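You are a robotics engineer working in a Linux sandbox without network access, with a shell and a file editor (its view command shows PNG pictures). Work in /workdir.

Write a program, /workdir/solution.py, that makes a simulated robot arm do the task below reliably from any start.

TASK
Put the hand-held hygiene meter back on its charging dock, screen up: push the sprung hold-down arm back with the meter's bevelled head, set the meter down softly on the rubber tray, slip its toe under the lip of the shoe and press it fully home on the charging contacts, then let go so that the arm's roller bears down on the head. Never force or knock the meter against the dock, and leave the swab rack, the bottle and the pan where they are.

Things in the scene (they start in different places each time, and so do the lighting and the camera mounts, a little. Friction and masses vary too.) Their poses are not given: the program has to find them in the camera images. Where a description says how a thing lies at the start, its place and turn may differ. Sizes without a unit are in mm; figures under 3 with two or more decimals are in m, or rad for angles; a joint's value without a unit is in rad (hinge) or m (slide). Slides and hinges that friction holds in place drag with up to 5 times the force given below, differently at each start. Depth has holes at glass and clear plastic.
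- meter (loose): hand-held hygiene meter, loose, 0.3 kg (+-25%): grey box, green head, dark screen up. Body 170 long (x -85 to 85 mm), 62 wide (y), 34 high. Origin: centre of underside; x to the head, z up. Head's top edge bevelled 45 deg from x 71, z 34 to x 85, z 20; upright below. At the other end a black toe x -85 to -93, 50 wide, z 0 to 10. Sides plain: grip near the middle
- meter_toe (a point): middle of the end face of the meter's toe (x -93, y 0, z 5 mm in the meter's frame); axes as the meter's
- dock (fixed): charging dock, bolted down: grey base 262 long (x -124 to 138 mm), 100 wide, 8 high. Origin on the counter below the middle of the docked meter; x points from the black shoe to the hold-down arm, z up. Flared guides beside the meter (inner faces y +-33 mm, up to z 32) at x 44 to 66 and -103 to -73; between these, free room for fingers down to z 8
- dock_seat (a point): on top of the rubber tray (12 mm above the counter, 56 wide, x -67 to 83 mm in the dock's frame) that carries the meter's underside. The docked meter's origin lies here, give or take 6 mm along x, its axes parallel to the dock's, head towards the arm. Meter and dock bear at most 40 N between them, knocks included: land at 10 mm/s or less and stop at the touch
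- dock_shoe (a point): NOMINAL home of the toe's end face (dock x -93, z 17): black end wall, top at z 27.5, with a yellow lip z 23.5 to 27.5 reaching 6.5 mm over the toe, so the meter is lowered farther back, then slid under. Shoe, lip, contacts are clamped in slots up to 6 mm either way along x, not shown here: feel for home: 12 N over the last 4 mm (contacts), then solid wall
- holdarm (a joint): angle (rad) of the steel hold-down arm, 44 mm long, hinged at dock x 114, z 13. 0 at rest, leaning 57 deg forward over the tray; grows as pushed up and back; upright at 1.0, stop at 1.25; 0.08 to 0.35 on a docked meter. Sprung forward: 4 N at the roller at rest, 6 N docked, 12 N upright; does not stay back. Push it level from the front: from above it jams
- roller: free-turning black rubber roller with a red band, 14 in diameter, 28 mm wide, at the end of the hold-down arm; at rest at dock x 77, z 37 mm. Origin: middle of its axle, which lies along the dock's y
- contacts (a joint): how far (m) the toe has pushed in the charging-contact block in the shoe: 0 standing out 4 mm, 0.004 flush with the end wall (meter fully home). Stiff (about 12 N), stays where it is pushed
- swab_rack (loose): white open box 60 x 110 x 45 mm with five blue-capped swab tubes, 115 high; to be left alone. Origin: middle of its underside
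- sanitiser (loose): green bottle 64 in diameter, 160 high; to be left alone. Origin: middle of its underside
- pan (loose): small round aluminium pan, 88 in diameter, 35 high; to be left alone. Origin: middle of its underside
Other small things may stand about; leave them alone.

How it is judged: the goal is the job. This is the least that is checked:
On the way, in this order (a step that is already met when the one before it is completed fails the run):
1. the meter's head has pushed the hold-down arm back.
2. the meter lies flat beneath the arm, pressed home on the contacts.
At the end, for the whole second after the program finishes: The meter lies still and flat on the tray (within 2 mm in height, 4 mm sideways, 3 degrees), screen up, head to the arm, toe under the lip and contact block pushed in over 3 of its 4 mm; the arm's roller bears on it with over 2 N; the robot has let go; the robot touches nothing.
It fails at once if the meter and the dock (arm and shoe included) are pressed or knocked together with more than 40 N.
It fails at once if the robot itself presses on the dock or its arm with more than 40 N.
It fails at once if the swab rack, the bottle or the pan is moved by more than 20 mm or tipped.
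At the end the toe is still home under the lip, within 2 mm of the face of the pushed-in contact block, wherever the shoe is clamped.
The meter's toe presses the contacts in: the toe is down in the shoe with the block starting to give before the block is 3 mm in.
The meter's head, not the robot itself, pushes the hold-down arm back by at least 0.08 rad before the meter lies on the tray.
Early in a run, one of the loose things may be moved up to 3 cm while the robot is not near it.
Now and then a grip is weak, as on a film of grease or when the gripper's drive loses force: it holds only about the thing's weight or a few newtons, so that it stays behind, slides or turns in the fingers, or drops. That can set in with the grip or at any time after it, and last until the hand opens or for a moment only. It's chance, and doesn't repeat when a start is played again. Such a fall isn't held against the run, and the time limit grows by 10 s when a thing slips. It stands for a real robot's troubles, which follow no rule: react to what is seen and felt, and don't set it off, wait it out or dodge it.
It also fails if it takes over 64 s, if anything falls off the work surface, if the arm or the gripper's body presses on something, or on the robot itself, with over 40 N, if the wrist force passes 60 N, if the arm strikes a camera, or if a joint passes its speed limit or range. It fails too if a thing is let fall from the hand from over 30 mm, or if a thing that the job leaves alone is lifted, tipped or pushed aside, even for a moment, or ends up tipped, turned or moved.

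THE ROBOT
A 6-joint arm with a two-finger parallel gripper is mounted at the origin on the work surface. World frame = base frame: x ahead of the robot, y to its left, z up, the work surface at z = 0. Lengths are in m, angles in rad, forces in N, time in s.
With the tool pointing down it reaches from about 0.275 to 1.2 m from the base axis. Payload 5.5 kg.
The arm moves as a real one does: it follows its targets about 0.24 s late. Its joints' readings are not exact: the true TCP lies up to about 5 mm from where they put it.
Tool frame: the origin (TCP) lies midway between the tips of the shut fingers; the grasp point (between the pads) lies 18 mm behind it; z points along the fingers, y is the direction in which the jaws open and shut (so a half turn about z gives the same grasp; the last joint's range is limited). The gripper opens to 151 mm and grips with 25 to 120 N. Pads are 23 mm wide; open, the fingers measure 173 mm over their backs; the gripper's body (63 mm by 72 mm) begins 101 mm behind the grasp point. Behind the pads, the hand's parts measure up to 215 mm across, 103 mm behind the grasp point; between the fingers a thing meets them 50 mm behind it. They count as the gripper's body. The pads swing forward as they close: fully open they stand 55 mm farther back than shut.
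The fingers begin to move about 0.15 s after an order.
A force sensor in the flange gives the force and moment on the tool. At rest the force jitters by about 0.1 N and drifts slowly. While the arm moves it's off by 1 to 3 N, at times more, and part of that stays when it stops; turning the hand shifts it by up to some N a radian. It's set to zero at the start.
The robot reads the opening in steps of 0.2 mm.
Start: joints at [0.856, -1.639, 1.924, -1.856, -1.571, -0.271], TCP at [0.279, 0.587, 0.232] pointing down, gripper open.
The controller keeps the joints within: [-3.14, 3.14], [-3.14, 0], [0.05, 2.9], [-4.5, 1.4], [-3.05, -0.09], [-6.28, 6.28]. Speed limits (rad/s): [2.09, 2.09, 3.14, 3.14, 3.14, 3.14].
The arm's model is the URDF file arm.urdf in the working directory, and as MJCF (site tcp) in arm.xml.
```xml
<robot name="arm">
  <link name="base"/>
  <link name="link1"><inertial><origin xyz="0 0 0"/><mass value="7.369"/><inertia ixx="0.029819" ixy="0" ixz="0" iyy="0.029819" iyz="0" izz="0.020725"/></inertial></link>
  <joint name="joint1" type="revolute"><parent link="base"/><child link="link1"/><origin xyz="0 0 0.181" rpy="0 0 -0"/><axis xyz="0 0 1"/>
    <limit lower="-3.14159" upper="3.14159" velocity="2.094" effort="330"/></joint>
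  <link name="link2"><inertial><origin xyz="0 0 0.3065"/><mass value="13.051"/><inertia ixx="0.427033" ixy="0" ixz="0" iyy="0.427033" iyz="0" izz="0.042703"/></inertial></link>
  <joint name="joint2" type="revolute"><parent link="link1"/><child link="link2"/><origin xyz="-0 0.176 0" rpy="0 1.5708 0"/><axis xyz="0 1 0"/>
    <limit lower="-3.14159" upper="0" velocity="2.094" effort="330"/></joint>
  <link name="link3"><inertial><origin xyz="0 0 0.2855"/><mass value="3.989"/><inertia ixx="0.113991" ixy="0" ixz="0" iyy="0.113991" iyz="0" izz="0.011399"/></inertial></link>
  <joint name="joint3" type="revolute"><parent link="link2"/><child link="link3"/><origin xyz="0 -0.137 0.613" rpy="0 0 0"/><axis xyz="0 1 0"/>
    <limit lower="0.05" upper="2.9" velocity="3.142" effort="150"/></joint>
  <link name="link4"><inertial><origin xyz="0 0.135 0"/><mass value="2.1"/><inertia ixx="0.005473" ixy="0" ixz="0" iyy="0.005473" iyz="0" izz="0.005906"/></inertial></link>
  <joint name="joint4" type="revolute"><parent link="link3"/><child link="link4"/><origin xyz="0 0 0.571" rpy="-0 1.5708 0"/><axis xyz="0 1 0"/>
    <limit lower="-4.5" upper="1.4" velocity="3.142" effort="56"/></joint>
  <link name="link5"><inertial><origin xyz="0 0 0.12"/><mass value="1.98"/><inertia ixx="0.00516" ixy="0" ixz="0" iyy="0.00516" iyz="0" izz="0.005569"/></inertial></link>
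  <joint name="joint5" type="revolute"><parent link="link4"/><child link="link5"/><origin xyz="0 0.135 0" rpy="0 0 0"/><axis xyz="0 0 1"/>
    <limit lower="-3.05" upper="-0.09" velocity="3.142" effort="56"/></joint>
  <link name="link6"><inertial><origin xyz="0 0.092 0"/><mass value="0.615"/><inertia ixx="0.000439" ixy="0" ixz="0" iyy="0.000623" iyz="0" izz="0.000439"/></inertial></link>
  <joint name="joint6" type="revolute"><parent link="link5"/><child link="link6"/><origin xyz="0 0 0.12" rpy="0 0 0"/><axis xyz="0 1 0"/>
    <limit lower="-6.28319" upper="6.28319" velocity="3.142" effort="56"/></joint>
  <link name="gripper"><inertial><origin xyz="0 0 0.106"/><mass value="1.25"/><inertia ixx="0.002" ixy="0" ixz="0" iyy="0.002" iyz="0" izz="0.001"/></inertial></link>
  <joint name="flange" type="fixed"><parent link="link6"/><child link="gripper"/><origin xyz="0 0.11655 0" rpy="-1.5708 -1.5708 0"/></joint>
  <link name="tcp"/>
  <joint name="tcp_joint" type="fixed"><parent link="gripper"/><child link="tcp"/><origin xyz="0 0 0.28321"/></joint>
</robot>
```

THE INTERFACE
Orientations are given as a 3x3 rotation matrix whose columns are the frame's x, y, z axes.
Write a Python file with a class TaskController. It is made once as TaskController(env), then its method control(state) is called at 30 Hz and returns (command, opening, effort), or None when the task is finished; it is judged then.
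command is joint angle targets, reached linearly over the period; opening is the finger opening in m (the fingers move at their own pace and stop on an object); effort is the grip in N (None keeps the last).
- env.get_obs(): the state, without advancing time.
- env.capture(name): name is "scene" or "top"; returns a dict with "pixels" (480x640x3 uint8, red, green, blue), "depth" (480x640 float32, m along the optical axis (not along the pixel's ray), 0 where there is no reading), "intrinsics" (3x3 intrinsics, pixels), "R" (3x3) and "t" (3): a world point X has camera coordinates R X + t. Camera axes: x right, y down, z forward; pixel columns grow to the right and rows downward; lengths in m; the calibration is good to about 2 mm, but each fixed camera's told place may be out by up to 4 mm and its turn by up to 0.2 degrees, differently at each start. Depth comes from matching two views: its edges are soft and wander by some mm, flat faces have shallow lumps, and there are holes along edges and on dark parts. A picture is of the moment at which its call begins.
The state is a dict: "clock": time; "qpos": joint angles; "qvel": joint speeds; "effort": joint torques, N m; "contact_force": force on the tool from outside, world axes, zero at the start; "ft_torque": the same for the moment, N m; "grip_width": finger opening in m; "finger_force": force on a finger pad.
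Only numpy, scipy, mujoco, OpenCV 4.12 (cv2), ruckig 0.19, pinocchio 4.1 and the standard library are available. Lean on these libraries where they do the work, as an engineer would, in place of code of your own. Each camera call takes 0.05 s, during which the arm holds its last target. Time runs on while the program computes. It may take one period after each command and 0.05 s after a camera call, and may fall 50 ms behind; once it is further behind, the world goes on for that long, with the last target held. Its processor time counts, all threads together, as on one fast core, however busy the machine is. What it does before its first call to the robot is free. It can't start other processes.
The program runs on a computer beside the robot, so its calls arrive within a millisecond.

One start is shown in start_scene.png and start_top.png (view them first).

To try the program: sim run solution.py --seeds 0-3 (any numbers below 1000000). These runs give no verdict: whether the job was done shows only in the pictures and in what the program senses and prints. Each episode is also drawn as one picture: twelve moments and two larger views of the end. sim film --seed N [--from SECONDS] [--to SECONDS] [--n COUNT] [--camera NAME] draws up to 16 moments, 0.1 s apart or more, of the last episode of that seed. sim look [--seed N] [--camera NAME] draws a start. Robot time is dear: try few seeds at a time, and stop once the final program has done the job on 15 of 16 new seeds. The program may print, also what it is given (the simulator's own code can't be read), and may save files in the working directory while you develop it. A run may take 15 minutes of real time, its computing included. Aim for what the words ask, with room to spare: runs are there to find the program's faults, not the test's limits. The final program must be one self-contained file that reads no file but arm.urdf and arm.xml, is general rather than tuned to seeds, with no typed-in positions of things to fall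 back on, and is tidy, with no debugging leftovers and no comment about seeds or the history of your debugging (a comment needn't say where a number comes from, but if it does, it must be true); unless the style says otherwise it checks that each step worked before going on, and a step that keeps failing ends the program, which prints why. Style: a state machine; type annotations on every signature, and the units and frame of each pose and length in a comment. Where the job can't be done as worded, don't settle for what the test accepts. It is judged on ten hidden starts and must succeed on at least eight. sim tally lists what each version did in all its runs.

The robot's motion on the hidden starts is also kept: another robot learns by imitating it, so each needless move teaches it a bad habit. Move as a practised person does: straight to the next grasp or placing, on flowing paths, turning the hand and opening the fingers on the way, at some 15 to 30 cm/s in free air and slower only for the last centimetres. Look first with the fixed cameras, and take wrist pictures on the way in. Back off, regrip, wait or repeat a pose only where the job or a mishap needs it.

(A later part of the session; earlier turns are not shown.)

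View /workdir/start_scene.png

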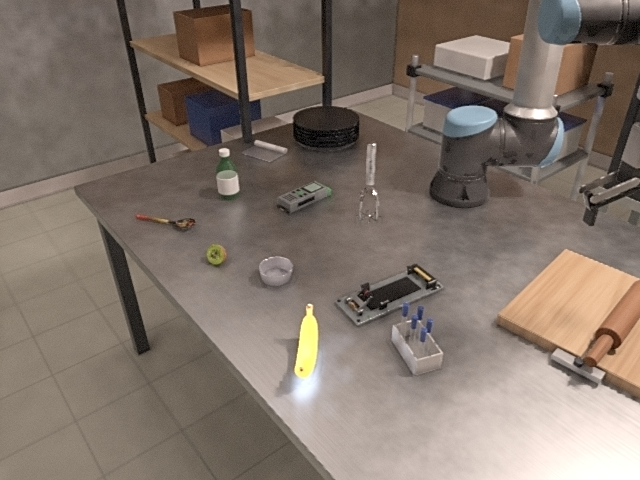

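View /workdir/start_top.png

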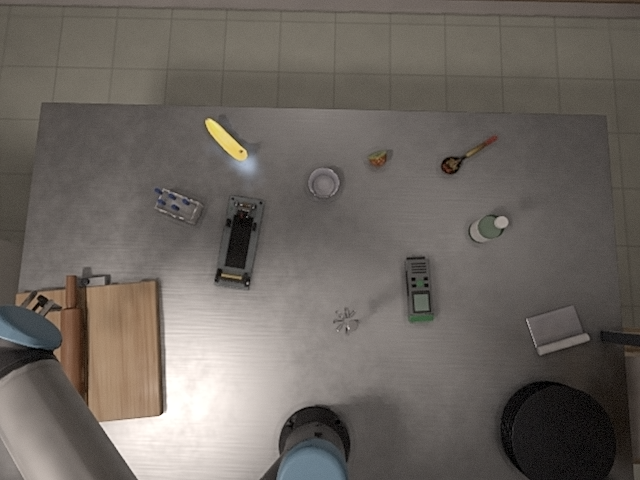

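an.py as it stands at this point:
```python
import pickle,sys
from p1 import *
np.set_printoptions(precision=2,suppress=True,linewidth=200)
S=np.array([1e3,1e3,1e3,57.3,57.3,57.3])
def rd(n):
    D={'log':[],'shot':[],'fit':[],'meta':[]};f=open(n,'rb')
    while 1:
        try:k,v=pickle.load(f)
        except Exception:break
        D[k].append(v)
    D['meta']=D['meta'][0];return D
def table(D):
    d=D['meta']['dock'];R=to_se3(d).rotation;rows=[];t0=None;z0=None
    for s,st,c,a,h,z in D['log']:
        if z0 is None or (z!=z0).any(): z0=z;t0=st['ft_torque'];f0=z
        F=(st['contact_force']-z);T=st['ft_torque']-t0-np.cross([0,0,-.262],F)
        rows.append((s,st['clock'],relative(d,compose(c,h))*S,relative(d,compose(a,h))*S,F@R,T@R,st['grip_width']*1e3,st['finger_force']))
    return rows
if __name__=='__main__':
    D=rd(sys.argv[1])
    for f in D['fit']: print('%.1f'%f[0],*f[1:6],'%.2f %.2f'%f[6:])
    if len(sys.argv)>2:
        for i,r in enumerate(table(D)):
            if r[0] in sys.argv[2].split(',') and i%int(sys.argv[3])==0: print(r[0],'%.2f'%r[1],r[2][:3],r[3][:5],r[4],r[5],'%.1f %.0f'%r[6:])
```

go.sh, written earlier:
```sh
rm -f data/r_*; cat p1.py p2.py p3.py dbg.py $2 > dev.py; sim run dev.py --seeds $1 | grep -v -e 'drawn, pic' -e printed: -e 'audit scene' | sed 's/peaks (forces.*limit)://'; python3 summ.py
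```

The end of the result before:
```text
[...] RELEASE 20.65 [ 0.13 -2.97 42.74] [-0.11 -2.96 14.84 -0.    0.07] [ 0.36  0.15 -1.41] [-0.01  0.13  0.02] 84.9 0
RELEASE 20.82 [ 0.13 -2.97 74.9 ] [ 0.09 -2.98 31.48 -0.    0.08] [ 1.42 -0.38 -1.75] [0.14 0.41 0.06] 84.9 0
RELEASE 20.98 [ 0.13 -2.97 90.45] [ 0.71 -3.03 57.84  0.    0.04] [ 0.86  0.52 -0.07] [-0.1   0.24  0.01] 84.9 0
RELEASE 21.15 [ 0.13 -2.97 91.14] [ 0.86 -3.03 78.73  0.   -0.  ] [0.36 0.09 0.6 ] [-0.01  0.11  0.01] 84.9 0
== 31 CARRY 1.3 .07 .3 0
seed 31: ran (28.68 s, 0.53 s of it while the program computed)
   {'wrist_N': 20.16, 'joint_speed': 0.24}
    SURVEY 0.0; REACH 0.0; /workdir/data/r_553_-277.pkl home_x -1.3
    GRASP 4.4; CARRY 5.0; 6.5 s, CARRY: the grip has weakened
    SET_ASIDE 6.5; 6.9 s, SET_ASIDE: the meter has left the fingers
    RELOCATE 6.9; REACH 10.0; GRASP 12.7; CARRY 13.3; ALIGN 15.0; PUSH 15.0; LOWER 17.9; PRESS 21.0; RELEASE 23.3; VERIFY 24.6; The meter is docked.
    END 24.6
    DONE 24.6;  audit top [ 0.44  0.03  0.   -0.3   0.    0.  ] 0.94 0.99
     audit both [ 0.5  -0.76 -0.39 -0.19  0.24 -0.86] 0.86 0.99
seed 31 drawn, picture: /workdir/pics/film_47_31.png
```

```bash
cd /workdir; timeout 60 python3 an.py data/r_533_161.pkl GRASP,CARRY 1 | awk '(($2>17.85 && $2<18.6)||($2>5.75&&$2<6.3)) && $1 ~ /^[A-Z]/'; timeout 60 python3 - <<'E'
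from an import *
T=table(rd('data/r_533_161.pkl'));n=[np.linalg.norm(r[4]) for r in T]
for i in np.argsort(n)[::-1][:6]: print(T[i][0],T[i][1],T[i][4])
E
```

```text
GRASP 5.77 [ 140.38 -241.3     4.  ] [ 140.34 -241.3     4.43 -107.2     0.  ] [ 0.39  0.08 -1.24] [ 0.01 -0.   -0.  ] 96.3 0
GRASP 5.80 [ 140.38 -241.3     4.  ] [ 140.35 -241.3     4.33 -107.2     0.  ] [ 0.37 -0.22 -1.  ] [0.09 0.01 0.  ] 90.9 0
GRASP 5.83 [ 140.38 -241.3     4.  ] [ 140.35 -241.3     4.26 -107.2     0.  ] [-0.18  0.09 -0.92] [ 0.01 -0.14  0.  ] 85.8 0
GRASP 5.87 [ 140.38 -241.3     4.  ] [ 140.36 -241.3     4.2  -107.2     0.  ] [ 0.41  0.02 -0.55] [0.02 0.01 0.  ] 80.4 0
GRASP 5.90 [ 140.38 -241.3     4.  ] [ 140.36 -241.3     4.15 -107.2     0.  ] [ 0.11  0.02 -0.51] [ 0.03 -0.06  0.  ] 75.0 0
GRASP 5.93 [ 140.38 -241.3     4.  ] [ 140.37 -241.3     4.12 -107.2     0.  ] [ 0.13 -0.08  0.01] [0.02 0.04 0.  ] 69.7 0
GRASP 5.97 [ 140.38 -241.3     4.  ] [ 140.37 -241.3     4.09 -107.2     0.  ] [-0.09  0.27  0.48] [-0.1  -0.11  0.01] 64.3 0
GRASP 6.00 [ 140.38 -241.3     4.  ] [ 140.6  -241.42    4.37 -107.2    -0.01] [-8.9   3.51 25.71] [ 0.3   1.09 -0.  ] 60.0 62
GRASP 6.03 [ 140.38 -241.3     4.  ] [ 141.23 -241.67    5.05 -107.2    -0.02] [-1.9   1.33 13.79] [ 0.29  0.86 -0.03] 58.9 105
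GRASP 6.07 [ 140.38 -241.3     4.  ] [ 141.21 -241.66    5.02 -107.2    -0.01] [-2.24  1.33 15.46] [ 0.23  0.81 -0.01] 58.9 106
GRASP 6.10 [ 140.38 -241.3     4.  ] [ 141.21 -241.66    5.02 -107.2    -0.01] [-2.64  1.33 15.63] [ 0.25  0.74 -0.02] 58.9 106
CARRY 6.13 [ 140.41 -241.2    -0.97] [ 141.25 -241.57    0.   -107.2    -0.  ] [-2.48  1.65 15.48] [ 0.17  0.81 -0.01] 58.9 106
CARRY 6.17 [ 140.41 -241.2    -0.67] [ 141.25 -241.57   -0.   -107.2    -0.  ] [-2.68  1.49 15.54] [ 0.22  0.77 -0.01] 58.9 106
CARRY 6.20 [ 140.41 -241.2     0.15] [ 141.25 -241.57   -0.   -107.2     0.  ] [-2.95  1.59 15.42] [ 0.19  0.71 -0.02] 58.9 106
CARRY 6.23 [ 140.41 -241.2     1.75] [ 141.25 -241.57    0.01 -107.2    -0.  ] [-2.16  1.64 14.57] [ 0.13  0.76 -0.01] 58.9 106
CARRY 6.27 [ 140.41 -241.2     4.32] [ 141.24 -241.56    0.03 -107.2     0.  ] [-1.16  0.78 11.41] [ 0.13  0.42 -0.  ] 58.9 106
GRASP 17.88 [ 7.63 -2.97 10.42] [ 7.62 -2.97 10.42 -0.    0.01] [-0.16  0.42  0.49] [-0.12 -0.03  0.01] 62.5 0
GRASP 17.92 [ 7.63 -2.97 10.42] [ 7.64 -3.04 10.44 -0.    0.01] [-2.69 -4.85  6.03] [-0.42  0.41 -0.03] 62.0 3
GRASP 17.95 [ 7.63 -2.97 10.42] [ 7.66 -3.13 10.53 -0.    0.01] [-8.16 -1.08 11.85] [-0.26  1.19  0.07] 61.6 16
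GRASP 17.98 [ 7.63 -2.97 10.42] [ 7.67 -3.13 10.62  0.    0.01] [-7.69 -1.58 12.  ] [-0.19  1.15  0.08] 61.4 24
GRASP 18.02 [ 7.63 -2.97 10.42] [ 7.66 -3.12 10.64  0.    0.01] [-5.55 -1.82 10.36] [-0.18  0.66  0.07] 61.4 25
GRASP 18.05 [ 7.63 -2.97 10.42] [ 7.66 -3.12 10.64  0.    0.01] [-5.43 -1.81  9.64] [-0.18  0.76  0.07] 61.4 25
GRASP 18.08 [ 7.63 -2.97 10.42] [ 7.66 -3.12 10.64  0.    0.01] [-5.32 -1.59  9.53] [-0.24  0.75  0.07] 61.4 25
GRASP 18.12 [ 7.63 -2.97 11.22] [ 7.66 -3.12 10.64  0.    0.01] [-5.62 -1.46  9.69] [-0.28  0.68  0.09] 61.4 25
GRASP 18.15 [ 7.63 -2.97 11.22] [ 7.66 -3.12 10.64  0.    0.01] [-5.04 -1.75  9.95] [-0.19  0.83  0.08] 61.4 25
GRASP 18.18 [ 7.63 -2.97 11.22] [ 7.65 -3.12 10.65  0.    0.01] [-4.37 -1.2   7.9 ] [-0.35  0.65  0.07] 61.4 25
GRASP 18.22 [ 7.63 -2.97 11.22] [ 7.65 -3.12 10.69  0.    0.01] [-2.56 -1.85  3.56] [-0.2   0.29  0.08] 61.4 26
GRASP 18.25 [ 7.63 -2.97 11.22] [ 7.64 -3.11 10.73  0.    0.01] [ 0.21 -2.09 -0.13] [-0.17  0.19  0.08] 61.2 27
GRASP 18.28 [ 7.63 -2.97 11.22] [ 7.63 -3.1  10.76 -0.    0.01] [ 2.14 -1.83 -3.71] [-0.13 -0.05  0.08] 61.2 27
GRASP 18.32 [ 7.63 -2.97 11.22] [ 7.62 -3.09 10.78 -0.    0.01] [ 3.12 -1.6  -5.83] [-0.16 -0.3   0.08] 61.2 28
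GRASP 18.35 [ 7.63 -2.97 11.22] [ 8.   -3.11 11.39  0.   -0.02] [-5.34  0.31 11.22] [0.15 0.97 0.07] 58.9 106
GRASP 18.38 [ 7.63 -2.97 11.22] [ 7.98 -3.08 11.4   0.   -0.02] [-3.08 -1.05  8.47] [0.01 0.46 0.09] 58.9 105
GRASP 18.42 [ 7.63 -2.97 11.22] [ 7.98 -3.08 11.41  0.   -0.02] [-1.99 -0.61  6.43] [-0.15  0.32  0.08] 58.9 105
GRASP 18.45 [ 7.63 -2.97 11.22] [ 7.97 -3.08 11.41  0.   -0.02] [-1.39 -0.92  4.95] [-0.09  0.17  0.08] 58.9 105
GRASP 18.48 [ 7.63 -2.97 11.22] [ 7.97 -3.08 11.42  0.   -0.02] [-0.56 -0.95  4.07] [-0.09  0.19  0.07] 58.9 106
GRASP 18.52 [ 7.63 -2.97 11.22] [ 7.97 -3.08 11.42  0.   -0.02] [-0.55 -0.94  3.53] [-0.1   0.03  0.08] 58.9 106
GRASP 18.55 [ 7.63 -2.97 11.22] [ 7.96 -3.07 11.43  0.   -0.02] [ 0.35 -0.58  2.66] [-0.19  0.14  0.08] 58.9 106
GRASP 18.58 [ 7.63 -2.97 11.22] [ 7.96 -3.08 11.43  0.   -0.02] [ 0.28 -0.89  2.6 ] [-0.12  0.03  0.09] 58.9 106
GRASP 6.0 [-8.9   3.51 25.71]
RELEASE 19.95 [16.58  0.59 -6.66]
RELEASE 19.9833 [16.41  0.19 -5.97]
RELEASE 19.9167 [16.14  0.08 -6.07]
PRESS 19.8833 [14.99 -0.61 -5.71]
GRASP 6.1 [-2.64  1.33 15.63]
```

```bash
cd /workdir; cat p1.py p2.py p3.py | cmp - solution.py; timeout 3000 sim run solution.py --seeds 100-103 </dev/null
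```

```text
seed 100: ran (20.03 s, 0.47 s of it while the program computed)
  peaks (forces smoothed over 0.04 s; joint_speed as a share of its limit): {'wrist_N': 18.65, 'joint_speed': 0.3}
  printed:
    The meter is docked.
seed 101: ran (29.69 s, 0.94 s of it while the program computed)
  peaks (forces smoothed over 0.04 s; joint_speed as a share of its limit): {'wrist_N': 23.38, 'joint_speed': 0.24}
  printed:
    12.7 s, LOWER: the meter is held up above the tray
    The meter is docked.
seed 102: ran (22.97 s, 0.97 s of it while the program computed)
  peaks (forces smoothed over 0.04 s; joint_speed as a share of its limit): {'wrist_N': 20.02, 'joint_speed': 0.3}
  printed:
    6.9 s, CARRY: the grip has weakened
    The meter is docked.
seed 103: ran (19.52 s, 0.75 s of it while the program computed)
  peaks (forces smoothed over 0.04 s; joint_speed as a share of its limit): {'wrist_N': 22.36, 'joint_speed': 0.45}
  printed:
    The meter is docked.
seed 100 drawn, picture: /workdir/pics/film_51_100.png
seed 101 drawn, picture: /workdir/pics/film_51_101.png
seed 102 drawn, picture: /workdir/pics/film_51_102.png
seed 103 drawn, picture: /workdir/pics/film_51_103.png
4 run
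```

View /workdir/pics/film_51_101.png

```bash
cd /workdir; sim film --help 2>&1 | head -20; sim film --seed 101 --from 9 --to 16 --n 8 --camera scene
```

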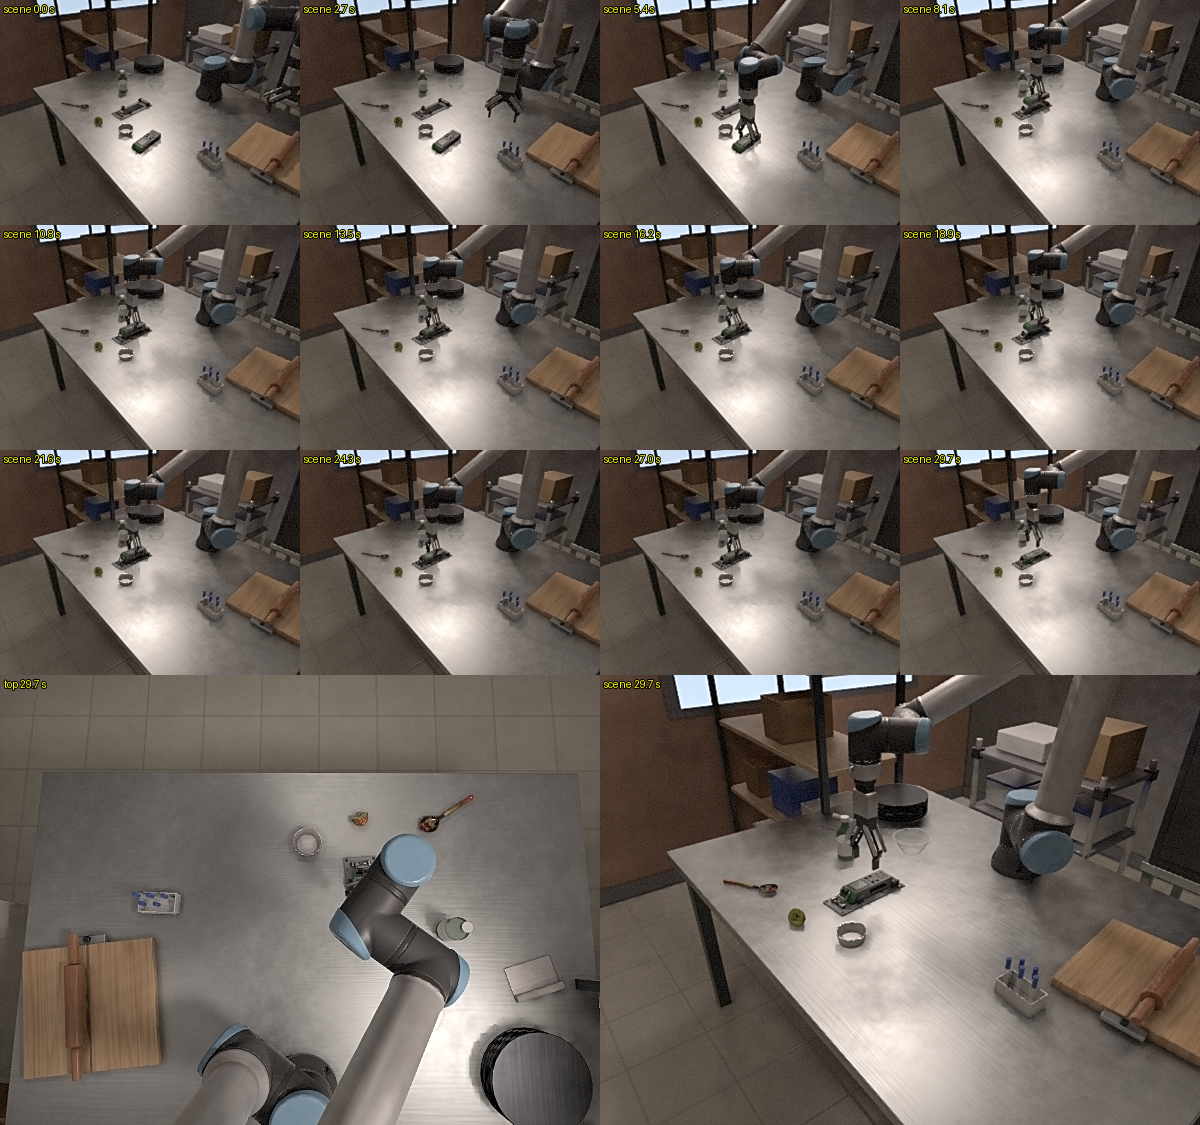

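```text
usage: sim film [-h] [--seed SEED] [--from START] [--to STOP] [--n N]
                [--camera CAMERA]

options:
  -h, --help       show this help message and exit
  --seed SEED
  --from START
  --to STOP
  --n N
  --camera CAMERA
picture: /workdir/pics/part_2_101.png
```

```bash
cd /workdir; timeout 900 sh go.sh 101 </dev/null; f=$(ls -t data/r_* | head -1); timeout 60 python3 an.py $f PUSH,LOWER 5 | head -n 70
```

```text
seed 101: ran (20.53 s, 0.3 s of it while the program computed)
   {'wrist_N': 16.25, 'joint_speed': 0.24}
    SURVEY 0.0; REACH 0.0; /workdir/data/r_538_-172.pkl home_x -2.2
    GRASP 4.3; CARRY 5.0; ALIGN 7.4; PUSH 7.4; LOWER 10.1; PRESS 13.1; RELEASE 15.3; VERIFY 16.6; The meter is docked.
    END 16.6
    DONE 16.6;  audit top [ 0.12 -1.63  0.   -0.22  0.    0.  ] 0.95 0.98
     audit both [ 0.09 -1.22 -0.48 -0.19  0.16  0.81] 0.85 0.98
1 run
r_538_-172  h -2.2 al 1 [0.] pushY 0.5 0.51 roll -14.1 landx 10.3 z 13.0 Fy 3.7 Fland 8 plat 8.1 wall 16.0 @0.8
3.2 REACH 1 (0, 1, 3) [162.03 303.46   0.     6.9   -0.     0.  ] [162.67 305.07   0.     7.1   -0.     0.  ] 0.64 0.93
5.7 CARRY 1 (0, 1) [159.18 302.06  47.38   6.51   0.08   0.  ] [157.85 301.79  47.38   6.51   0.08   0.  ] 0.37 0.95
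5.7 CARRY 1 (0, 1) [157.85 301.79  47.38   6.51   0.08   0.  ] [157.8  301.81  47.38   6.51   0.08   0.  ] 0.40 0.94
7.4 ALIGN 1 (0, 1) [-22.86   5.53  59.83   0.06   0.02   0.01] [-24.29   4.73  59.83   0.06   0.02   0.01] 0.50 0.96
7.4 ALIGN 1 (0, 1) [-42.84 -14.49  59.83   0.06   0.02   0.01] [-42.84 -14.49  59.83   0.06   0.02   0.01] 0.00 0.00
7.4 ALIGN 1 (0, 1) [-24.29   4.73  59.83   0.06   0.02   0.01] [-24.32   4.77  59.83   0.06   0.02   0.01] 0.51 0.95
7.4 ALIGN 1 (0, 1, 4) [-24.32   4.77  59.83   0.06   0.02   0.01] [-24.87   4.66  59.83   0.06   0.54   0.01] 0.52 0.95
10.1 PUSH 1 (0, 1) [ 5.69  0.32 32.16 -0.02 -0.04  0.03] [ 6.16  0.43 32.16 -0.02 -0.04  0.03] 0.64 0.95
10.1 PUSH 1 (0, 1) [ 6.16  0.43 32.16 -0.02 -0.04  0.03] [ 6.22  0.48 32.16 -0.02 -0.04  0.03] 0.61 0.94
10.1 PUSH 1 (0, 1, 4) [ 6.22  0.48 32.16 -0.02 -0.04  0.03] [ 6.32  0.5  32.16 -0.02 -0.12  0.03] 0.62 0.94
16.6 VERIFY 1 (0, 1) [-2.15  0.   12.    0.   -0.    0.  ] [-1.74 -1.17 12.    0.   -0.    0.  ] 0.65 0.72
16.6 VERIFY 1 (0, 1, 4) [-1.74 -1.17 12.    0.   -0.    0.  ] [-1.97 -1.27 12.    0.    0.13  0.  ] 0.67 0.71
PUSH 7.63 [-26.12  -0.84  55.33] [-25.4    0.36  59.75   0.01   0.02] [-0.15  0.32 -2.36] [-0.05  0.01  0.03] 58.7 107
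PUSH 7.80 [-27.66  -2.82  44.38] [-25.86  -0.42  56.95   0.     0.  ] [ 0.36  0.11 -1.28] [0.   0.09 0.05] 58.7 107
PUSH 7.97 [-27.36  -3.22  41.93] [-27.02  -1.74  49.47   0.     0.02] [-1.16  0.35 -1.63] [-0.09 -0.25 -0.01] 58.7 107
PUSH 8.13 [-25.71  -3.23  39.7 ] [-27.45  -2.58  44.15  -0.     0.03] [-0.64 -0.64 -0.22] [ 0.16 -0.14 -0.03] 58.7 107
PUSH 8.30 [-24.05  -3.24  37.3 ] [-26.5   -2.92  41.12   0.     0.02] [-0.27 -0.59 -0.79] [ 0.15 -0.05 -0.02] 58.7 107
PUSH 8.47 [-22.39  -3.25  34.9 ] [-25.08  -3.05  38.56  -0.     0.02] [-0.21 -0.11 -0.73] [ 0.03 -0.03 -0.01] 58.7 107
PUSH 8.63 [-21.    -3.25  33.  ] [-23.48  -3.09  36.12  -0.     0.02] [-0.53 -0.52 -0.88] [ 0.15 -0.12 -0.04] 58.7 107
PUSH 8.80 [-19.16  -3.25  33.  ] [-22.08  -3.09  34.06  -0.     0.02] [-0.53  0.33 -0.21] [-0.09 -0.13  0.03] 58.7 107
PUSH 8.97 [-14.99  -3.25  33.  ] [-20.35  -3.08  33.19  -0.     0.01] [0.2  0.32 0.05] [-0.1   0.09  0.04] 58.7 107
PUSH 9.13 [-10.82  -3.25  33.  ] [-17.15  -3.1   32.93  -0.    -0.01] [-0.06  0.61 -0.24] [-0.16 -0.01  0.03] 58.7 107
PUSH 9.30 [-6.65 -3.25 33.  ] [-13.78  -3.04  32.64  -0.     0.03] [-11.11  -0.57  -0.32] [-0.16  1.27 -0.04] 58.7 107
PUSH 9.47 [-2.48 -3.25 33.  ] [-10.34  -2.95  32.26  -0.01   0.07] [-10.83  -1.05   0.38] [-0.31  1.16 -0.09] 58.7 107
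PUSH 9.63 [ 1.69 -3.25 33.  ] [-6.15 -2.98 32.28 -0.01  0.03] [-10.76  -1.99   0.75] [-0.06  1.   -0.11] 58.7 107
PUSH 9.80 [ 5.86 -3.25 33.  ] [-1.97 -2.99 32.29 -0.01  0.  ] [-10.27  -1.79   1.47] [-0.16  1.06 -0.11] 58.7 107
PUSH 9.97 [ 9.31 -3.25 33.  ] [ 2.17 -2.98 32.26 -0.02 -0.02] [-9.67 -2.29 -0.29] [-0.1   1.08 -0.14] 58.7 107
LOWER 10.13 [ 9.35 -3.25 32.7 ] [ 5.69 -2.93 32.16 -0.02 -0.04] [-8.53 -2.54 -2.78] [-0.2   1.28 -0.17] 58.7 108
LOWER 10.35 [ 9.35 -3.25 31.2 ] [ 7.44 -2.89 31.85 -0.02 -0.04] [-8.13 -2.28 -3.65] [-0.39  1.37 -0.18] 58.7 108
LOWER 10.52 [ 9.35 -3.25 29.7 ] [ 7.75 -2.86 30.84 -0.02 -0.04] [-7.7  -3.13 -4.77] [-0.27  1.36 -0.21] 58.7 108
LOWER 10.68 [ 9.35 -3.25 28.2 ] [ 7.83 -2.84 29.47 -0.02 -0.04] [-7.22 -2.94 -6.46] [-0.41  1.37 -0.22] 58.7 108
LOWER 10.85 [ 9.35 -3.25 26.7 ] [ 7.88 -2.85 28.02 -0.02 -0.04] [-6.44 -3.17 -6.24] [-0.38  1.44 -0.23] 58.7 108
LOWER 11.02 [ 9.35 -3.25 25.2 ] [ 7.91 -2.85 26.55 -0.02 -0.04] [-6.31 -3.28 -6.17] [-0.32  1.39 -0.22] 58.7 108
LOWER 11.18 [ 9.35 -3.25 23.7 ] [ 7.95 -2.85 25.08 -0.02 -0.05] [-6.45 -3.03 -5.85] [-0.35  1.26 -0.21] 58.7 108
LOWER 11.35 [ 9.35 -3.25 22.2 ] [ 7.98 -2.86 23.61 -0.02 -0.05] [-6.93 -2.84 -5.21] [-0.37  1.05 -0.19] 58.7 108
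LOWER 11.52 [ 9.35 -3.25 20.7 ] [ 8.01 -2.86 22.13 -0.02 -0.05] [-6.72 -3.   -5.05] [-0.3   1.02 -0.2 ] 58.7 108
LOWER 11.68 [ 9.35 -3.25 19.2 ] [ 8.04 -2.87 20.65 -0.02 -0.06] [-6.7  -3.06 -5.37] [-0.26  0.95 -0.2 ] 58.7 108
LOWER 11.85 [ 9.35 -3.25 17.7 ] [ 8.07 -2.87 19.17 -0.02 -0.06] [-6.51 -2.75 -5.08] [-0.31  0.91 -0.19] 58.7 108
LOWER 12.02 [ 9.35 -3.25 16.38] [ 8.09 -2.88 17.69 -0.02 -0.06] [-6.34 -2.39 -4.88] [-0.4   0.88 -0.18] 58.7 108
LOWER 12.18 [ 9.35 -3.25 15.8 ] [ 8.11 -2.88 16.33 -0.02 -0.06] [-5.86 -3.11 -5.23] [-0.18  0.97 -0.18] 58.7 108
LOWER 12.35 [ 9.35 -3.25 15.22] [ 8.13 -2.88 15.43 -0.02 -0.07] [-4.73 -2.9  -4.64] [-0.23  1.22 -0.15] 58.7 108
LOWER 12.52 [ 9.35 -3.25 14.63] [ 8.14 -2.88 14.75 -0.02 -0.07] [-4.82 -2.86 -4.91] [-0.21  1.18 -0.14] 58.7 108
LOWER 12.68 [ 9.35 -3.25 14.05] [ 8.15 -2.89 14.15 -0.02 -0.07] [-5.41 -2.6  -4.6 ] [-0.28  0.98 -0.15] 58.7 108
LOWER 12.85 [ 9.35 -3.25 13.47] [ 8.16 -2.89 13.56 -0.01 -0.07] [-5.06 -2.28 -4.18] [-0.35  1.04 -0.14] 58.7 108
LOWER 13.02 [ 9.35 -3.25 12.88] [ 8.19 -2.92 13.03 -0.01 -0.07] [-6.5  -1.77 -1.54] [-0.23  1.05 -0.08] 58.7 108
```

```bash
cd /workdir; timeout 3400 sim run solution.py --seeds 104-109 </dev/null | sed 's/peaks (forces.*limit)://'
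```

```text
seed 104: ran (20.13 s, 0.6 s of it while the program computed)
   {'wrist_N': 21.76, 'joint_speed': 0.47}
  printed:
    The meter is docked.
seed 105: ran (23.17 s, 1.03 s of it while the program computed)
   {'wrist_N': 17.03, 'joint_speed': 0.31}
  printed:
    6.8 s, CARRY: the grip has weakened
    The meter is docked.
seed 106: ran (20.07 s, 1.18 s of it while the program computed)
   {'wrist_N': 16.43, 'joint_speed': 0.3}
  printed:
    The meter is docked.
seed 107: ran (22.73 s, 0.83 s of it while the program computed)
   {'wrist_N': 16.3, 'joint_speed': 0.31}
  printed:
    The meter is docked.
seed 108: ran (28.09 s, 0.94 s of it while the program computed)
   {'wrist_N': 22.65, 'joint_speed': 0.3}
  printed:
    8.3 s, CARRY: the grip has weakened
    The meter is docked.
seed 109: ran (19.2 s, 0.47 s of it while the program computed)
   {'wrist_N': 21.68, 'joint_speed': 0.28}
  printed:
    The meter is docked.
seed 104 drawn, picture: /workdir/pics/film_58_104.png
seed 105 drawn, picture: /workdir/pics/film_58_105.png
seed 106 drawn, picture: /workdir/pics/film_58_106.png
seed 107 drawn, picture: /workdir/pics/film_58_107.png
seed 108 drawn, picture: /workdir/pics/film_58_108.png
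seed 109 drawn, picture: /workdir/pics/film_58_109.png
6 run
```

```bash
cd /workdir; timeout 3400 sim run solution.py --seeds 110-115 </dev/null | sed 's/peaks (forces.*limit)://'; timeout 60 python3 - <<'E'
import cv2,glob,numpy as np
ims=[]
for s in range(100,116):
    f=sorted(glob.glob(f'pics/film_*_{s}.png'),key=lambda n:-int(n.split('_')[1]))
    f=[n for n in f if s!=101 or '_51_' in n][0]
    im=cv2.imread(f)[675:,600:];im=cv2.resize(im[120:340,150:450],None,fx=1.6,fy=1.6,interpolation=cv2.INTER_CUBIC)
    cv2.putText(im,str(s),(5,22),0,.7,(0,255,255),2);ims.append(im)
cv2.imwrite('pics/ends.png',np.vstack([np.hstack(ims[i:i+4]) for i in range(0,16,4)]))
E
```

View /workdir/pics/ends.png

```text
seed 110: ran (19.05 s, 0.58 s of it while the program computed)
   {'wrist_N': 22.41, 'joint_speed': 0.65}
  printed:
    The meter is docked.
seed 111: ran (21.77 s, 1.14 s of it while the program computed)
   {'wrist_N': 19.11, 'joint_speed': 0.29}
  printed:
    The meter is docked.
seed 112: ran (20.32 s, 0.53 s of it while the program computed)
   {'wrist_N': 21.75, 'joint_speed': 0.31}
  printed:
    The meter is docked.
seed 113: ran (19.49 s, 0.49 s of it while the program computed)
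   {'wrist_N': 20.55, 'joint_speed': 0.62}
  printed:
    The meter is docked.
seed 114: ran (20.18 s, 0.62 s of it while the program computed)
   {'wrist_N': 18.94, 'joint_speed': 0.64}
  printed:
    The meter is docked.
seed 115: ran (19.25 s, 0.38 s of it while the program computed)
   {'wrist_N': 20.37, 'joint_speed': 0.35}
  printed:
    The meter is docked.
seed 110 drawn, picture: /workdir/pics/film_64_110.png
seed 111 drawn, picture: /workdir/pics/film_64_111.png
seed 112 drawn, picture: /workdir/pics/film_64_112.png
seed 113 drawn, picture: /workdir/pics/film_64_113.png
seed 114 drawn, picture: /workdir/pics/film_64_114.png
seed 115 drawn, picture: /workdir/pics/film_64_115.png
6 run
```

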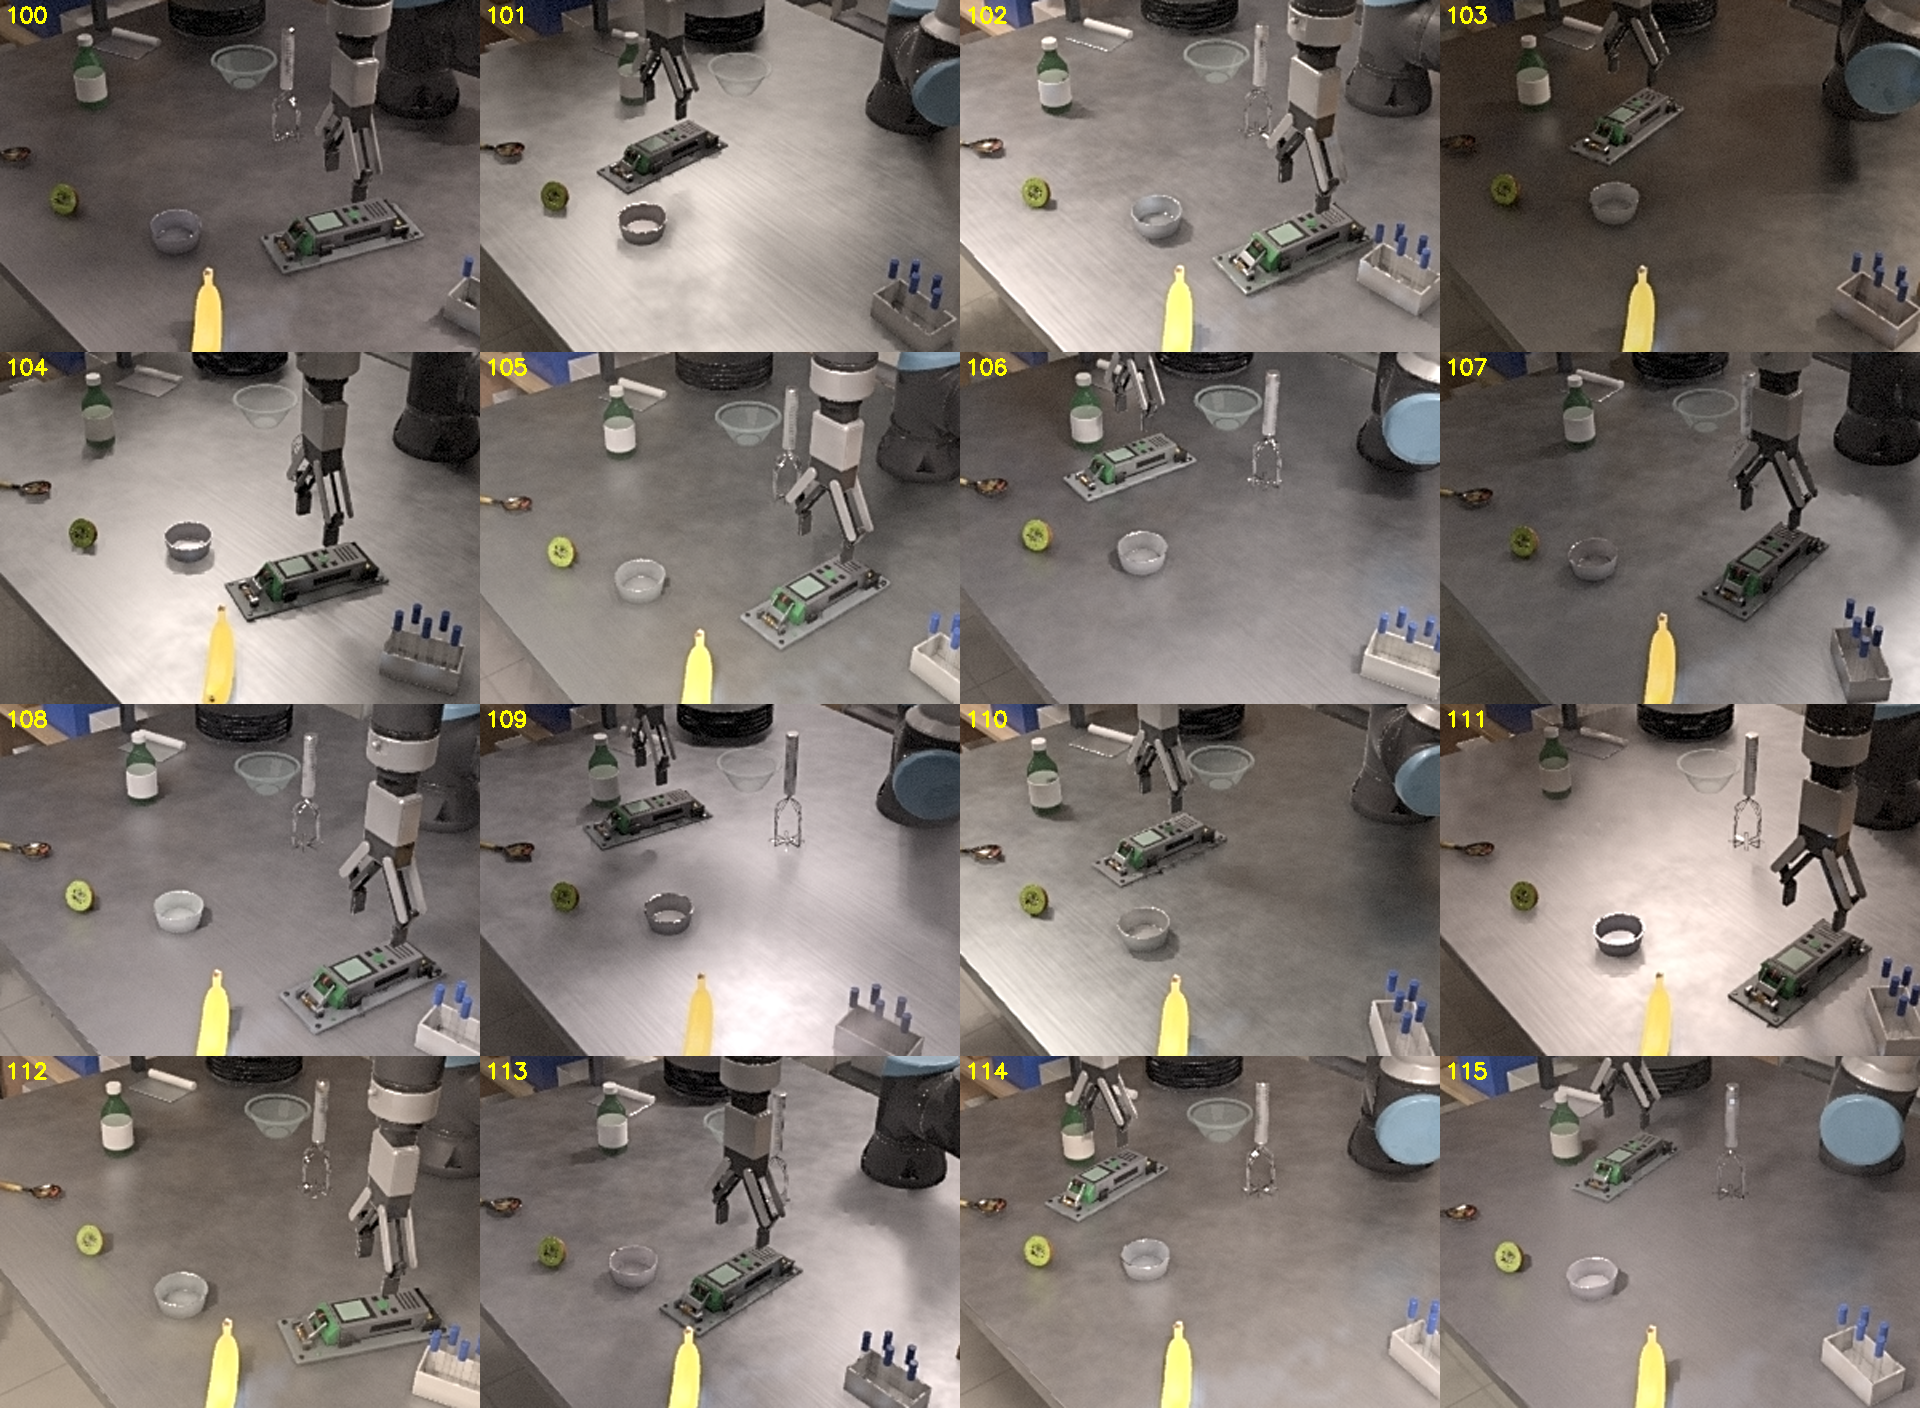

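```bash
cd /workdir; timeout 60 python3 - <<'E'
import cv2,glob,numpy as np
ims=[]
for s in range(100,116):
    f=[n for n in glob.glob(f'pics/film_*_{s}.png') if s!=101 or '_51_' in n][0]
    im=cv2.imread(f);a=im[:225,:300];b=im[450:675,900:]
    a,b=(cv2.cvtColor(v,cv2.COLOR_BGR2GRAY) for v in (a,b))
    d=cv2.resize(np.dstack([a,a,b])[40:200,40:260],None,fx=2.2,fy=2.2,interpolation=cv2.INTER_CUBIC)
    cv2.putText(d,str(s),(5,22),0,.7,(0,255,255),2);ims.append(d)
cv2.imwrite('pics/diff.png',np.vstack([np.hstack(ims[i:i+4]) for i in range(0,16,4)]))
E
sim tally | tail -n 60; grep -n -i "seed\|debug\|open(" solution.py; wc -l solution.py
```

View /workdir/pics/diff.png

```text
versions 1-10: 37 runs
version 11, dev_23.py: 1 runs, on seeds 23; peak wrist force 20 N, highest fall 0 mm, largest shift of a thing to be left alone 0 mm
version 12, dev_24.py: 1 runs, on seeds 24; peak wrist force 28 N, highest fall 0 mm, largest shift of a thing to be left alone 0 mm
version 13, dev.py: 1 runs, on seeds 20; peak wrist force 26 N, highest fall 0 mm, largest shift of a thing to be left alone 0 mm
version 14, dev_25.py: 1 runs, on seeds 25; peak wrist force 18 N, highest fall 15 mm, largest shift of a thing to be left alone 0 mm
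version 15, dev_26.py: 1 runs, on seeds 26; peak wrist force 21 N, highest fall 0 mm, largest shift of a thing to be left alone 0 mm
version 16, dev_27.py: 1 runs, on seeds 27; peak wrist force 19 N, highest fall 0 mm, largest shift of a thing to be left alone 0 mm
version 17, dev_28.py: 1 runs, on seeds 28; peak wrist force 28 N, highest fall 0 mm, largest shift of a thing to be left alone 0 mm
version 18, dev_29.py: 1 runs, on seeds 29; peak wrist force 28 N, highest fall 0 mm, largest shift of a thing to be left alone 0 mm
version 19, dev_30.py: 1 runs, on seeds 30; peak wrist force 27 N, highest fall 0 mm, largest shift of a thing to be left alone 0 mm
version 20, dev_31.py: 1 runs, on seeds 31; peak wrist force 20 N, highest fall 38 mm, largest shift of a thing to be left alone 0 mm
version 21, solution.py as it stands: 16 runs, on seeds 100-115; peak wrist force 23 N, highest fall 0 mm, largest shift of a thing to be left alone 0 mm
version 22, dev.py: 1 runs, on seeds 101; peak wrist force 16 N, highest fall 0 mm, largest shift of a thing to be left alone 0 mm
1083 solution.py
```

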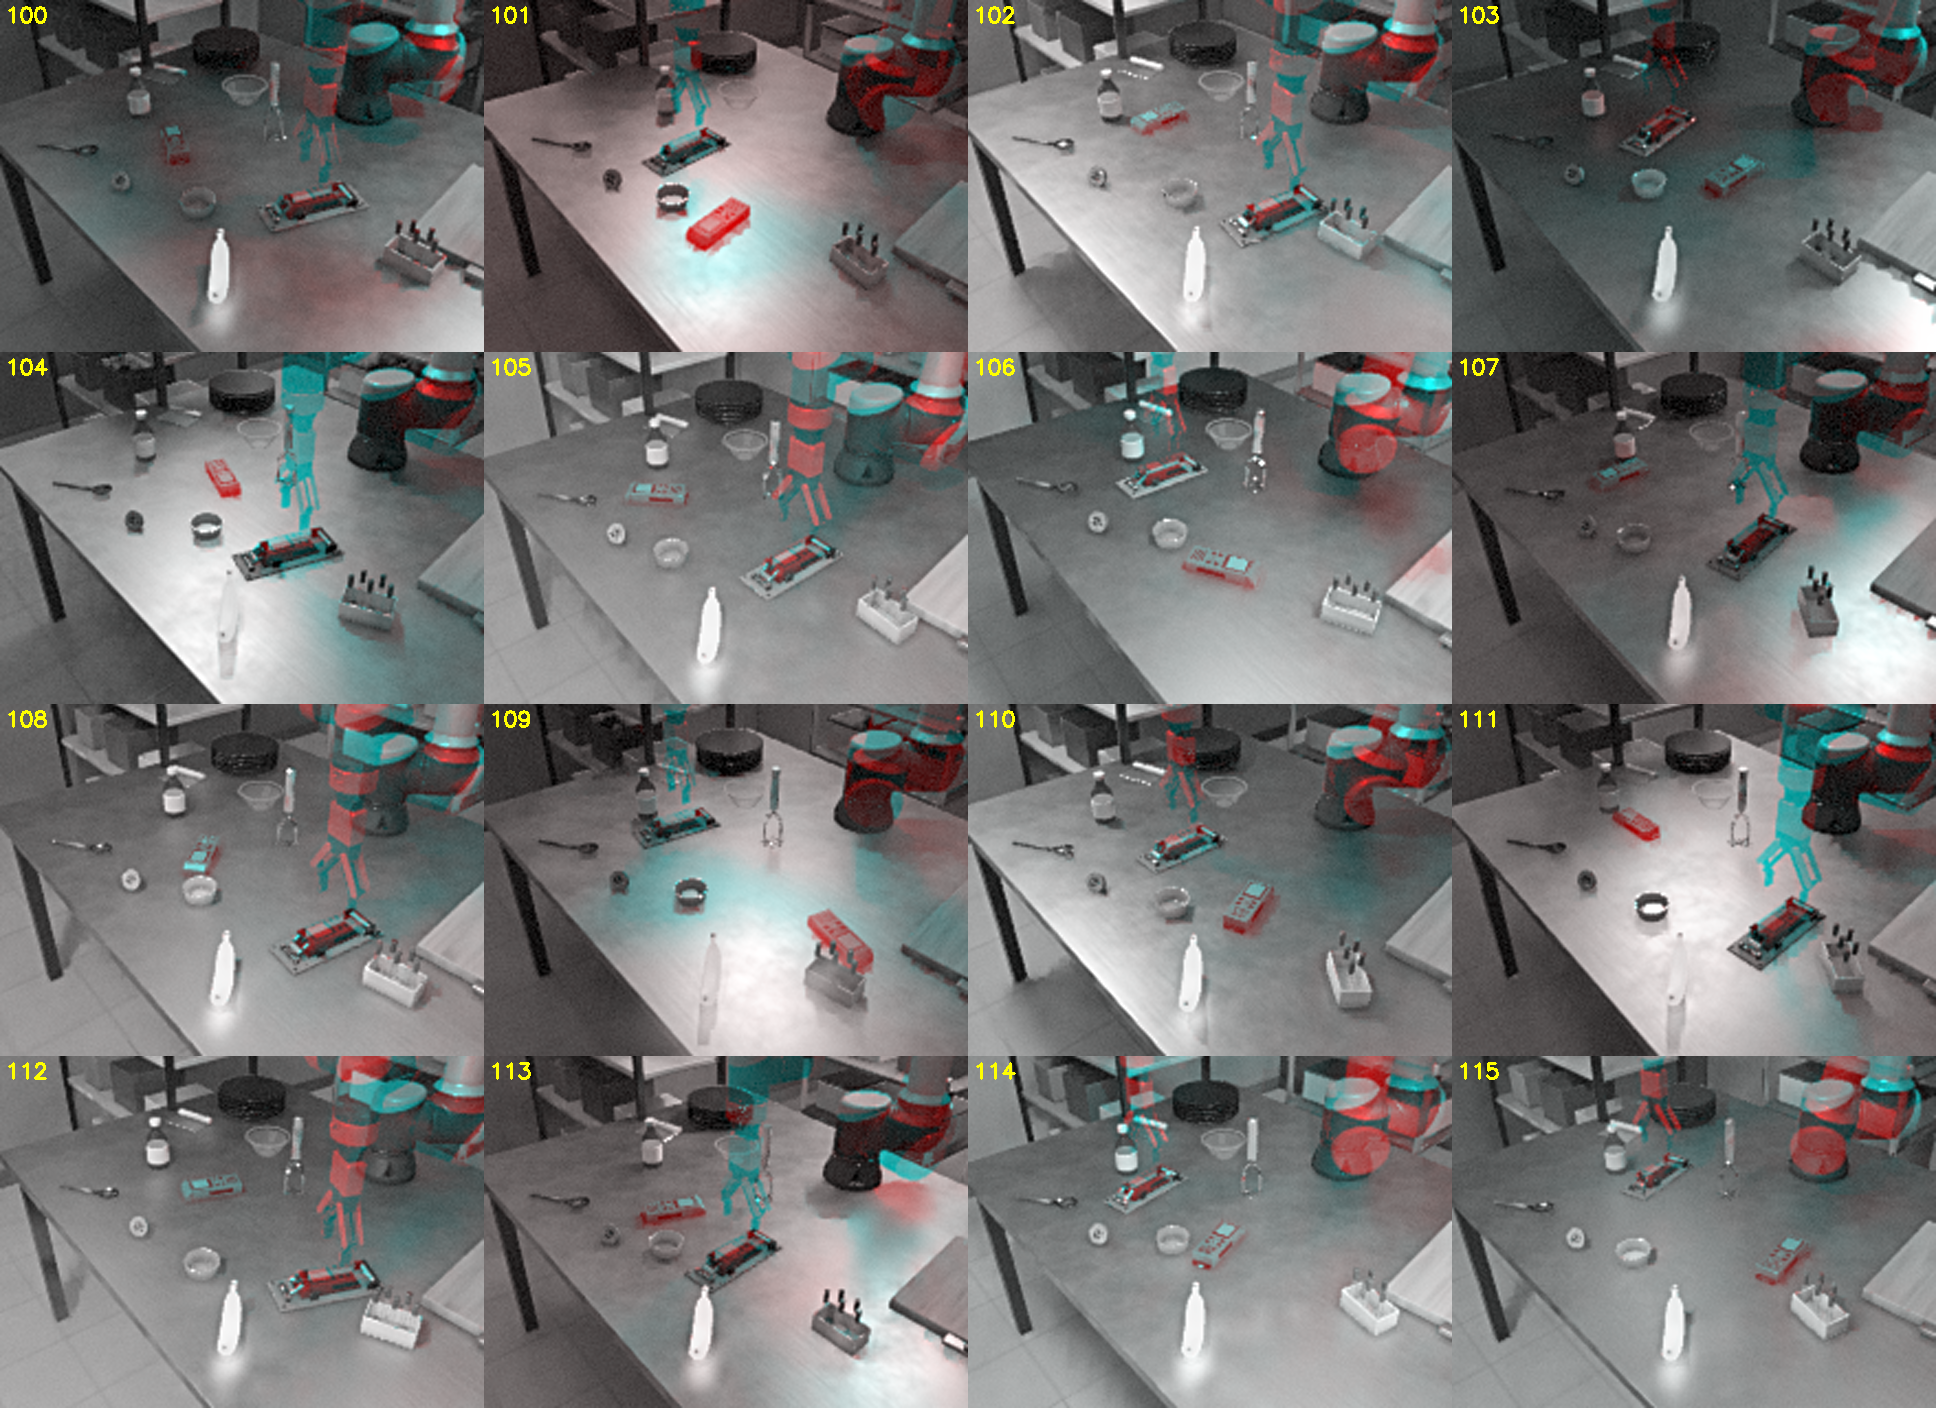

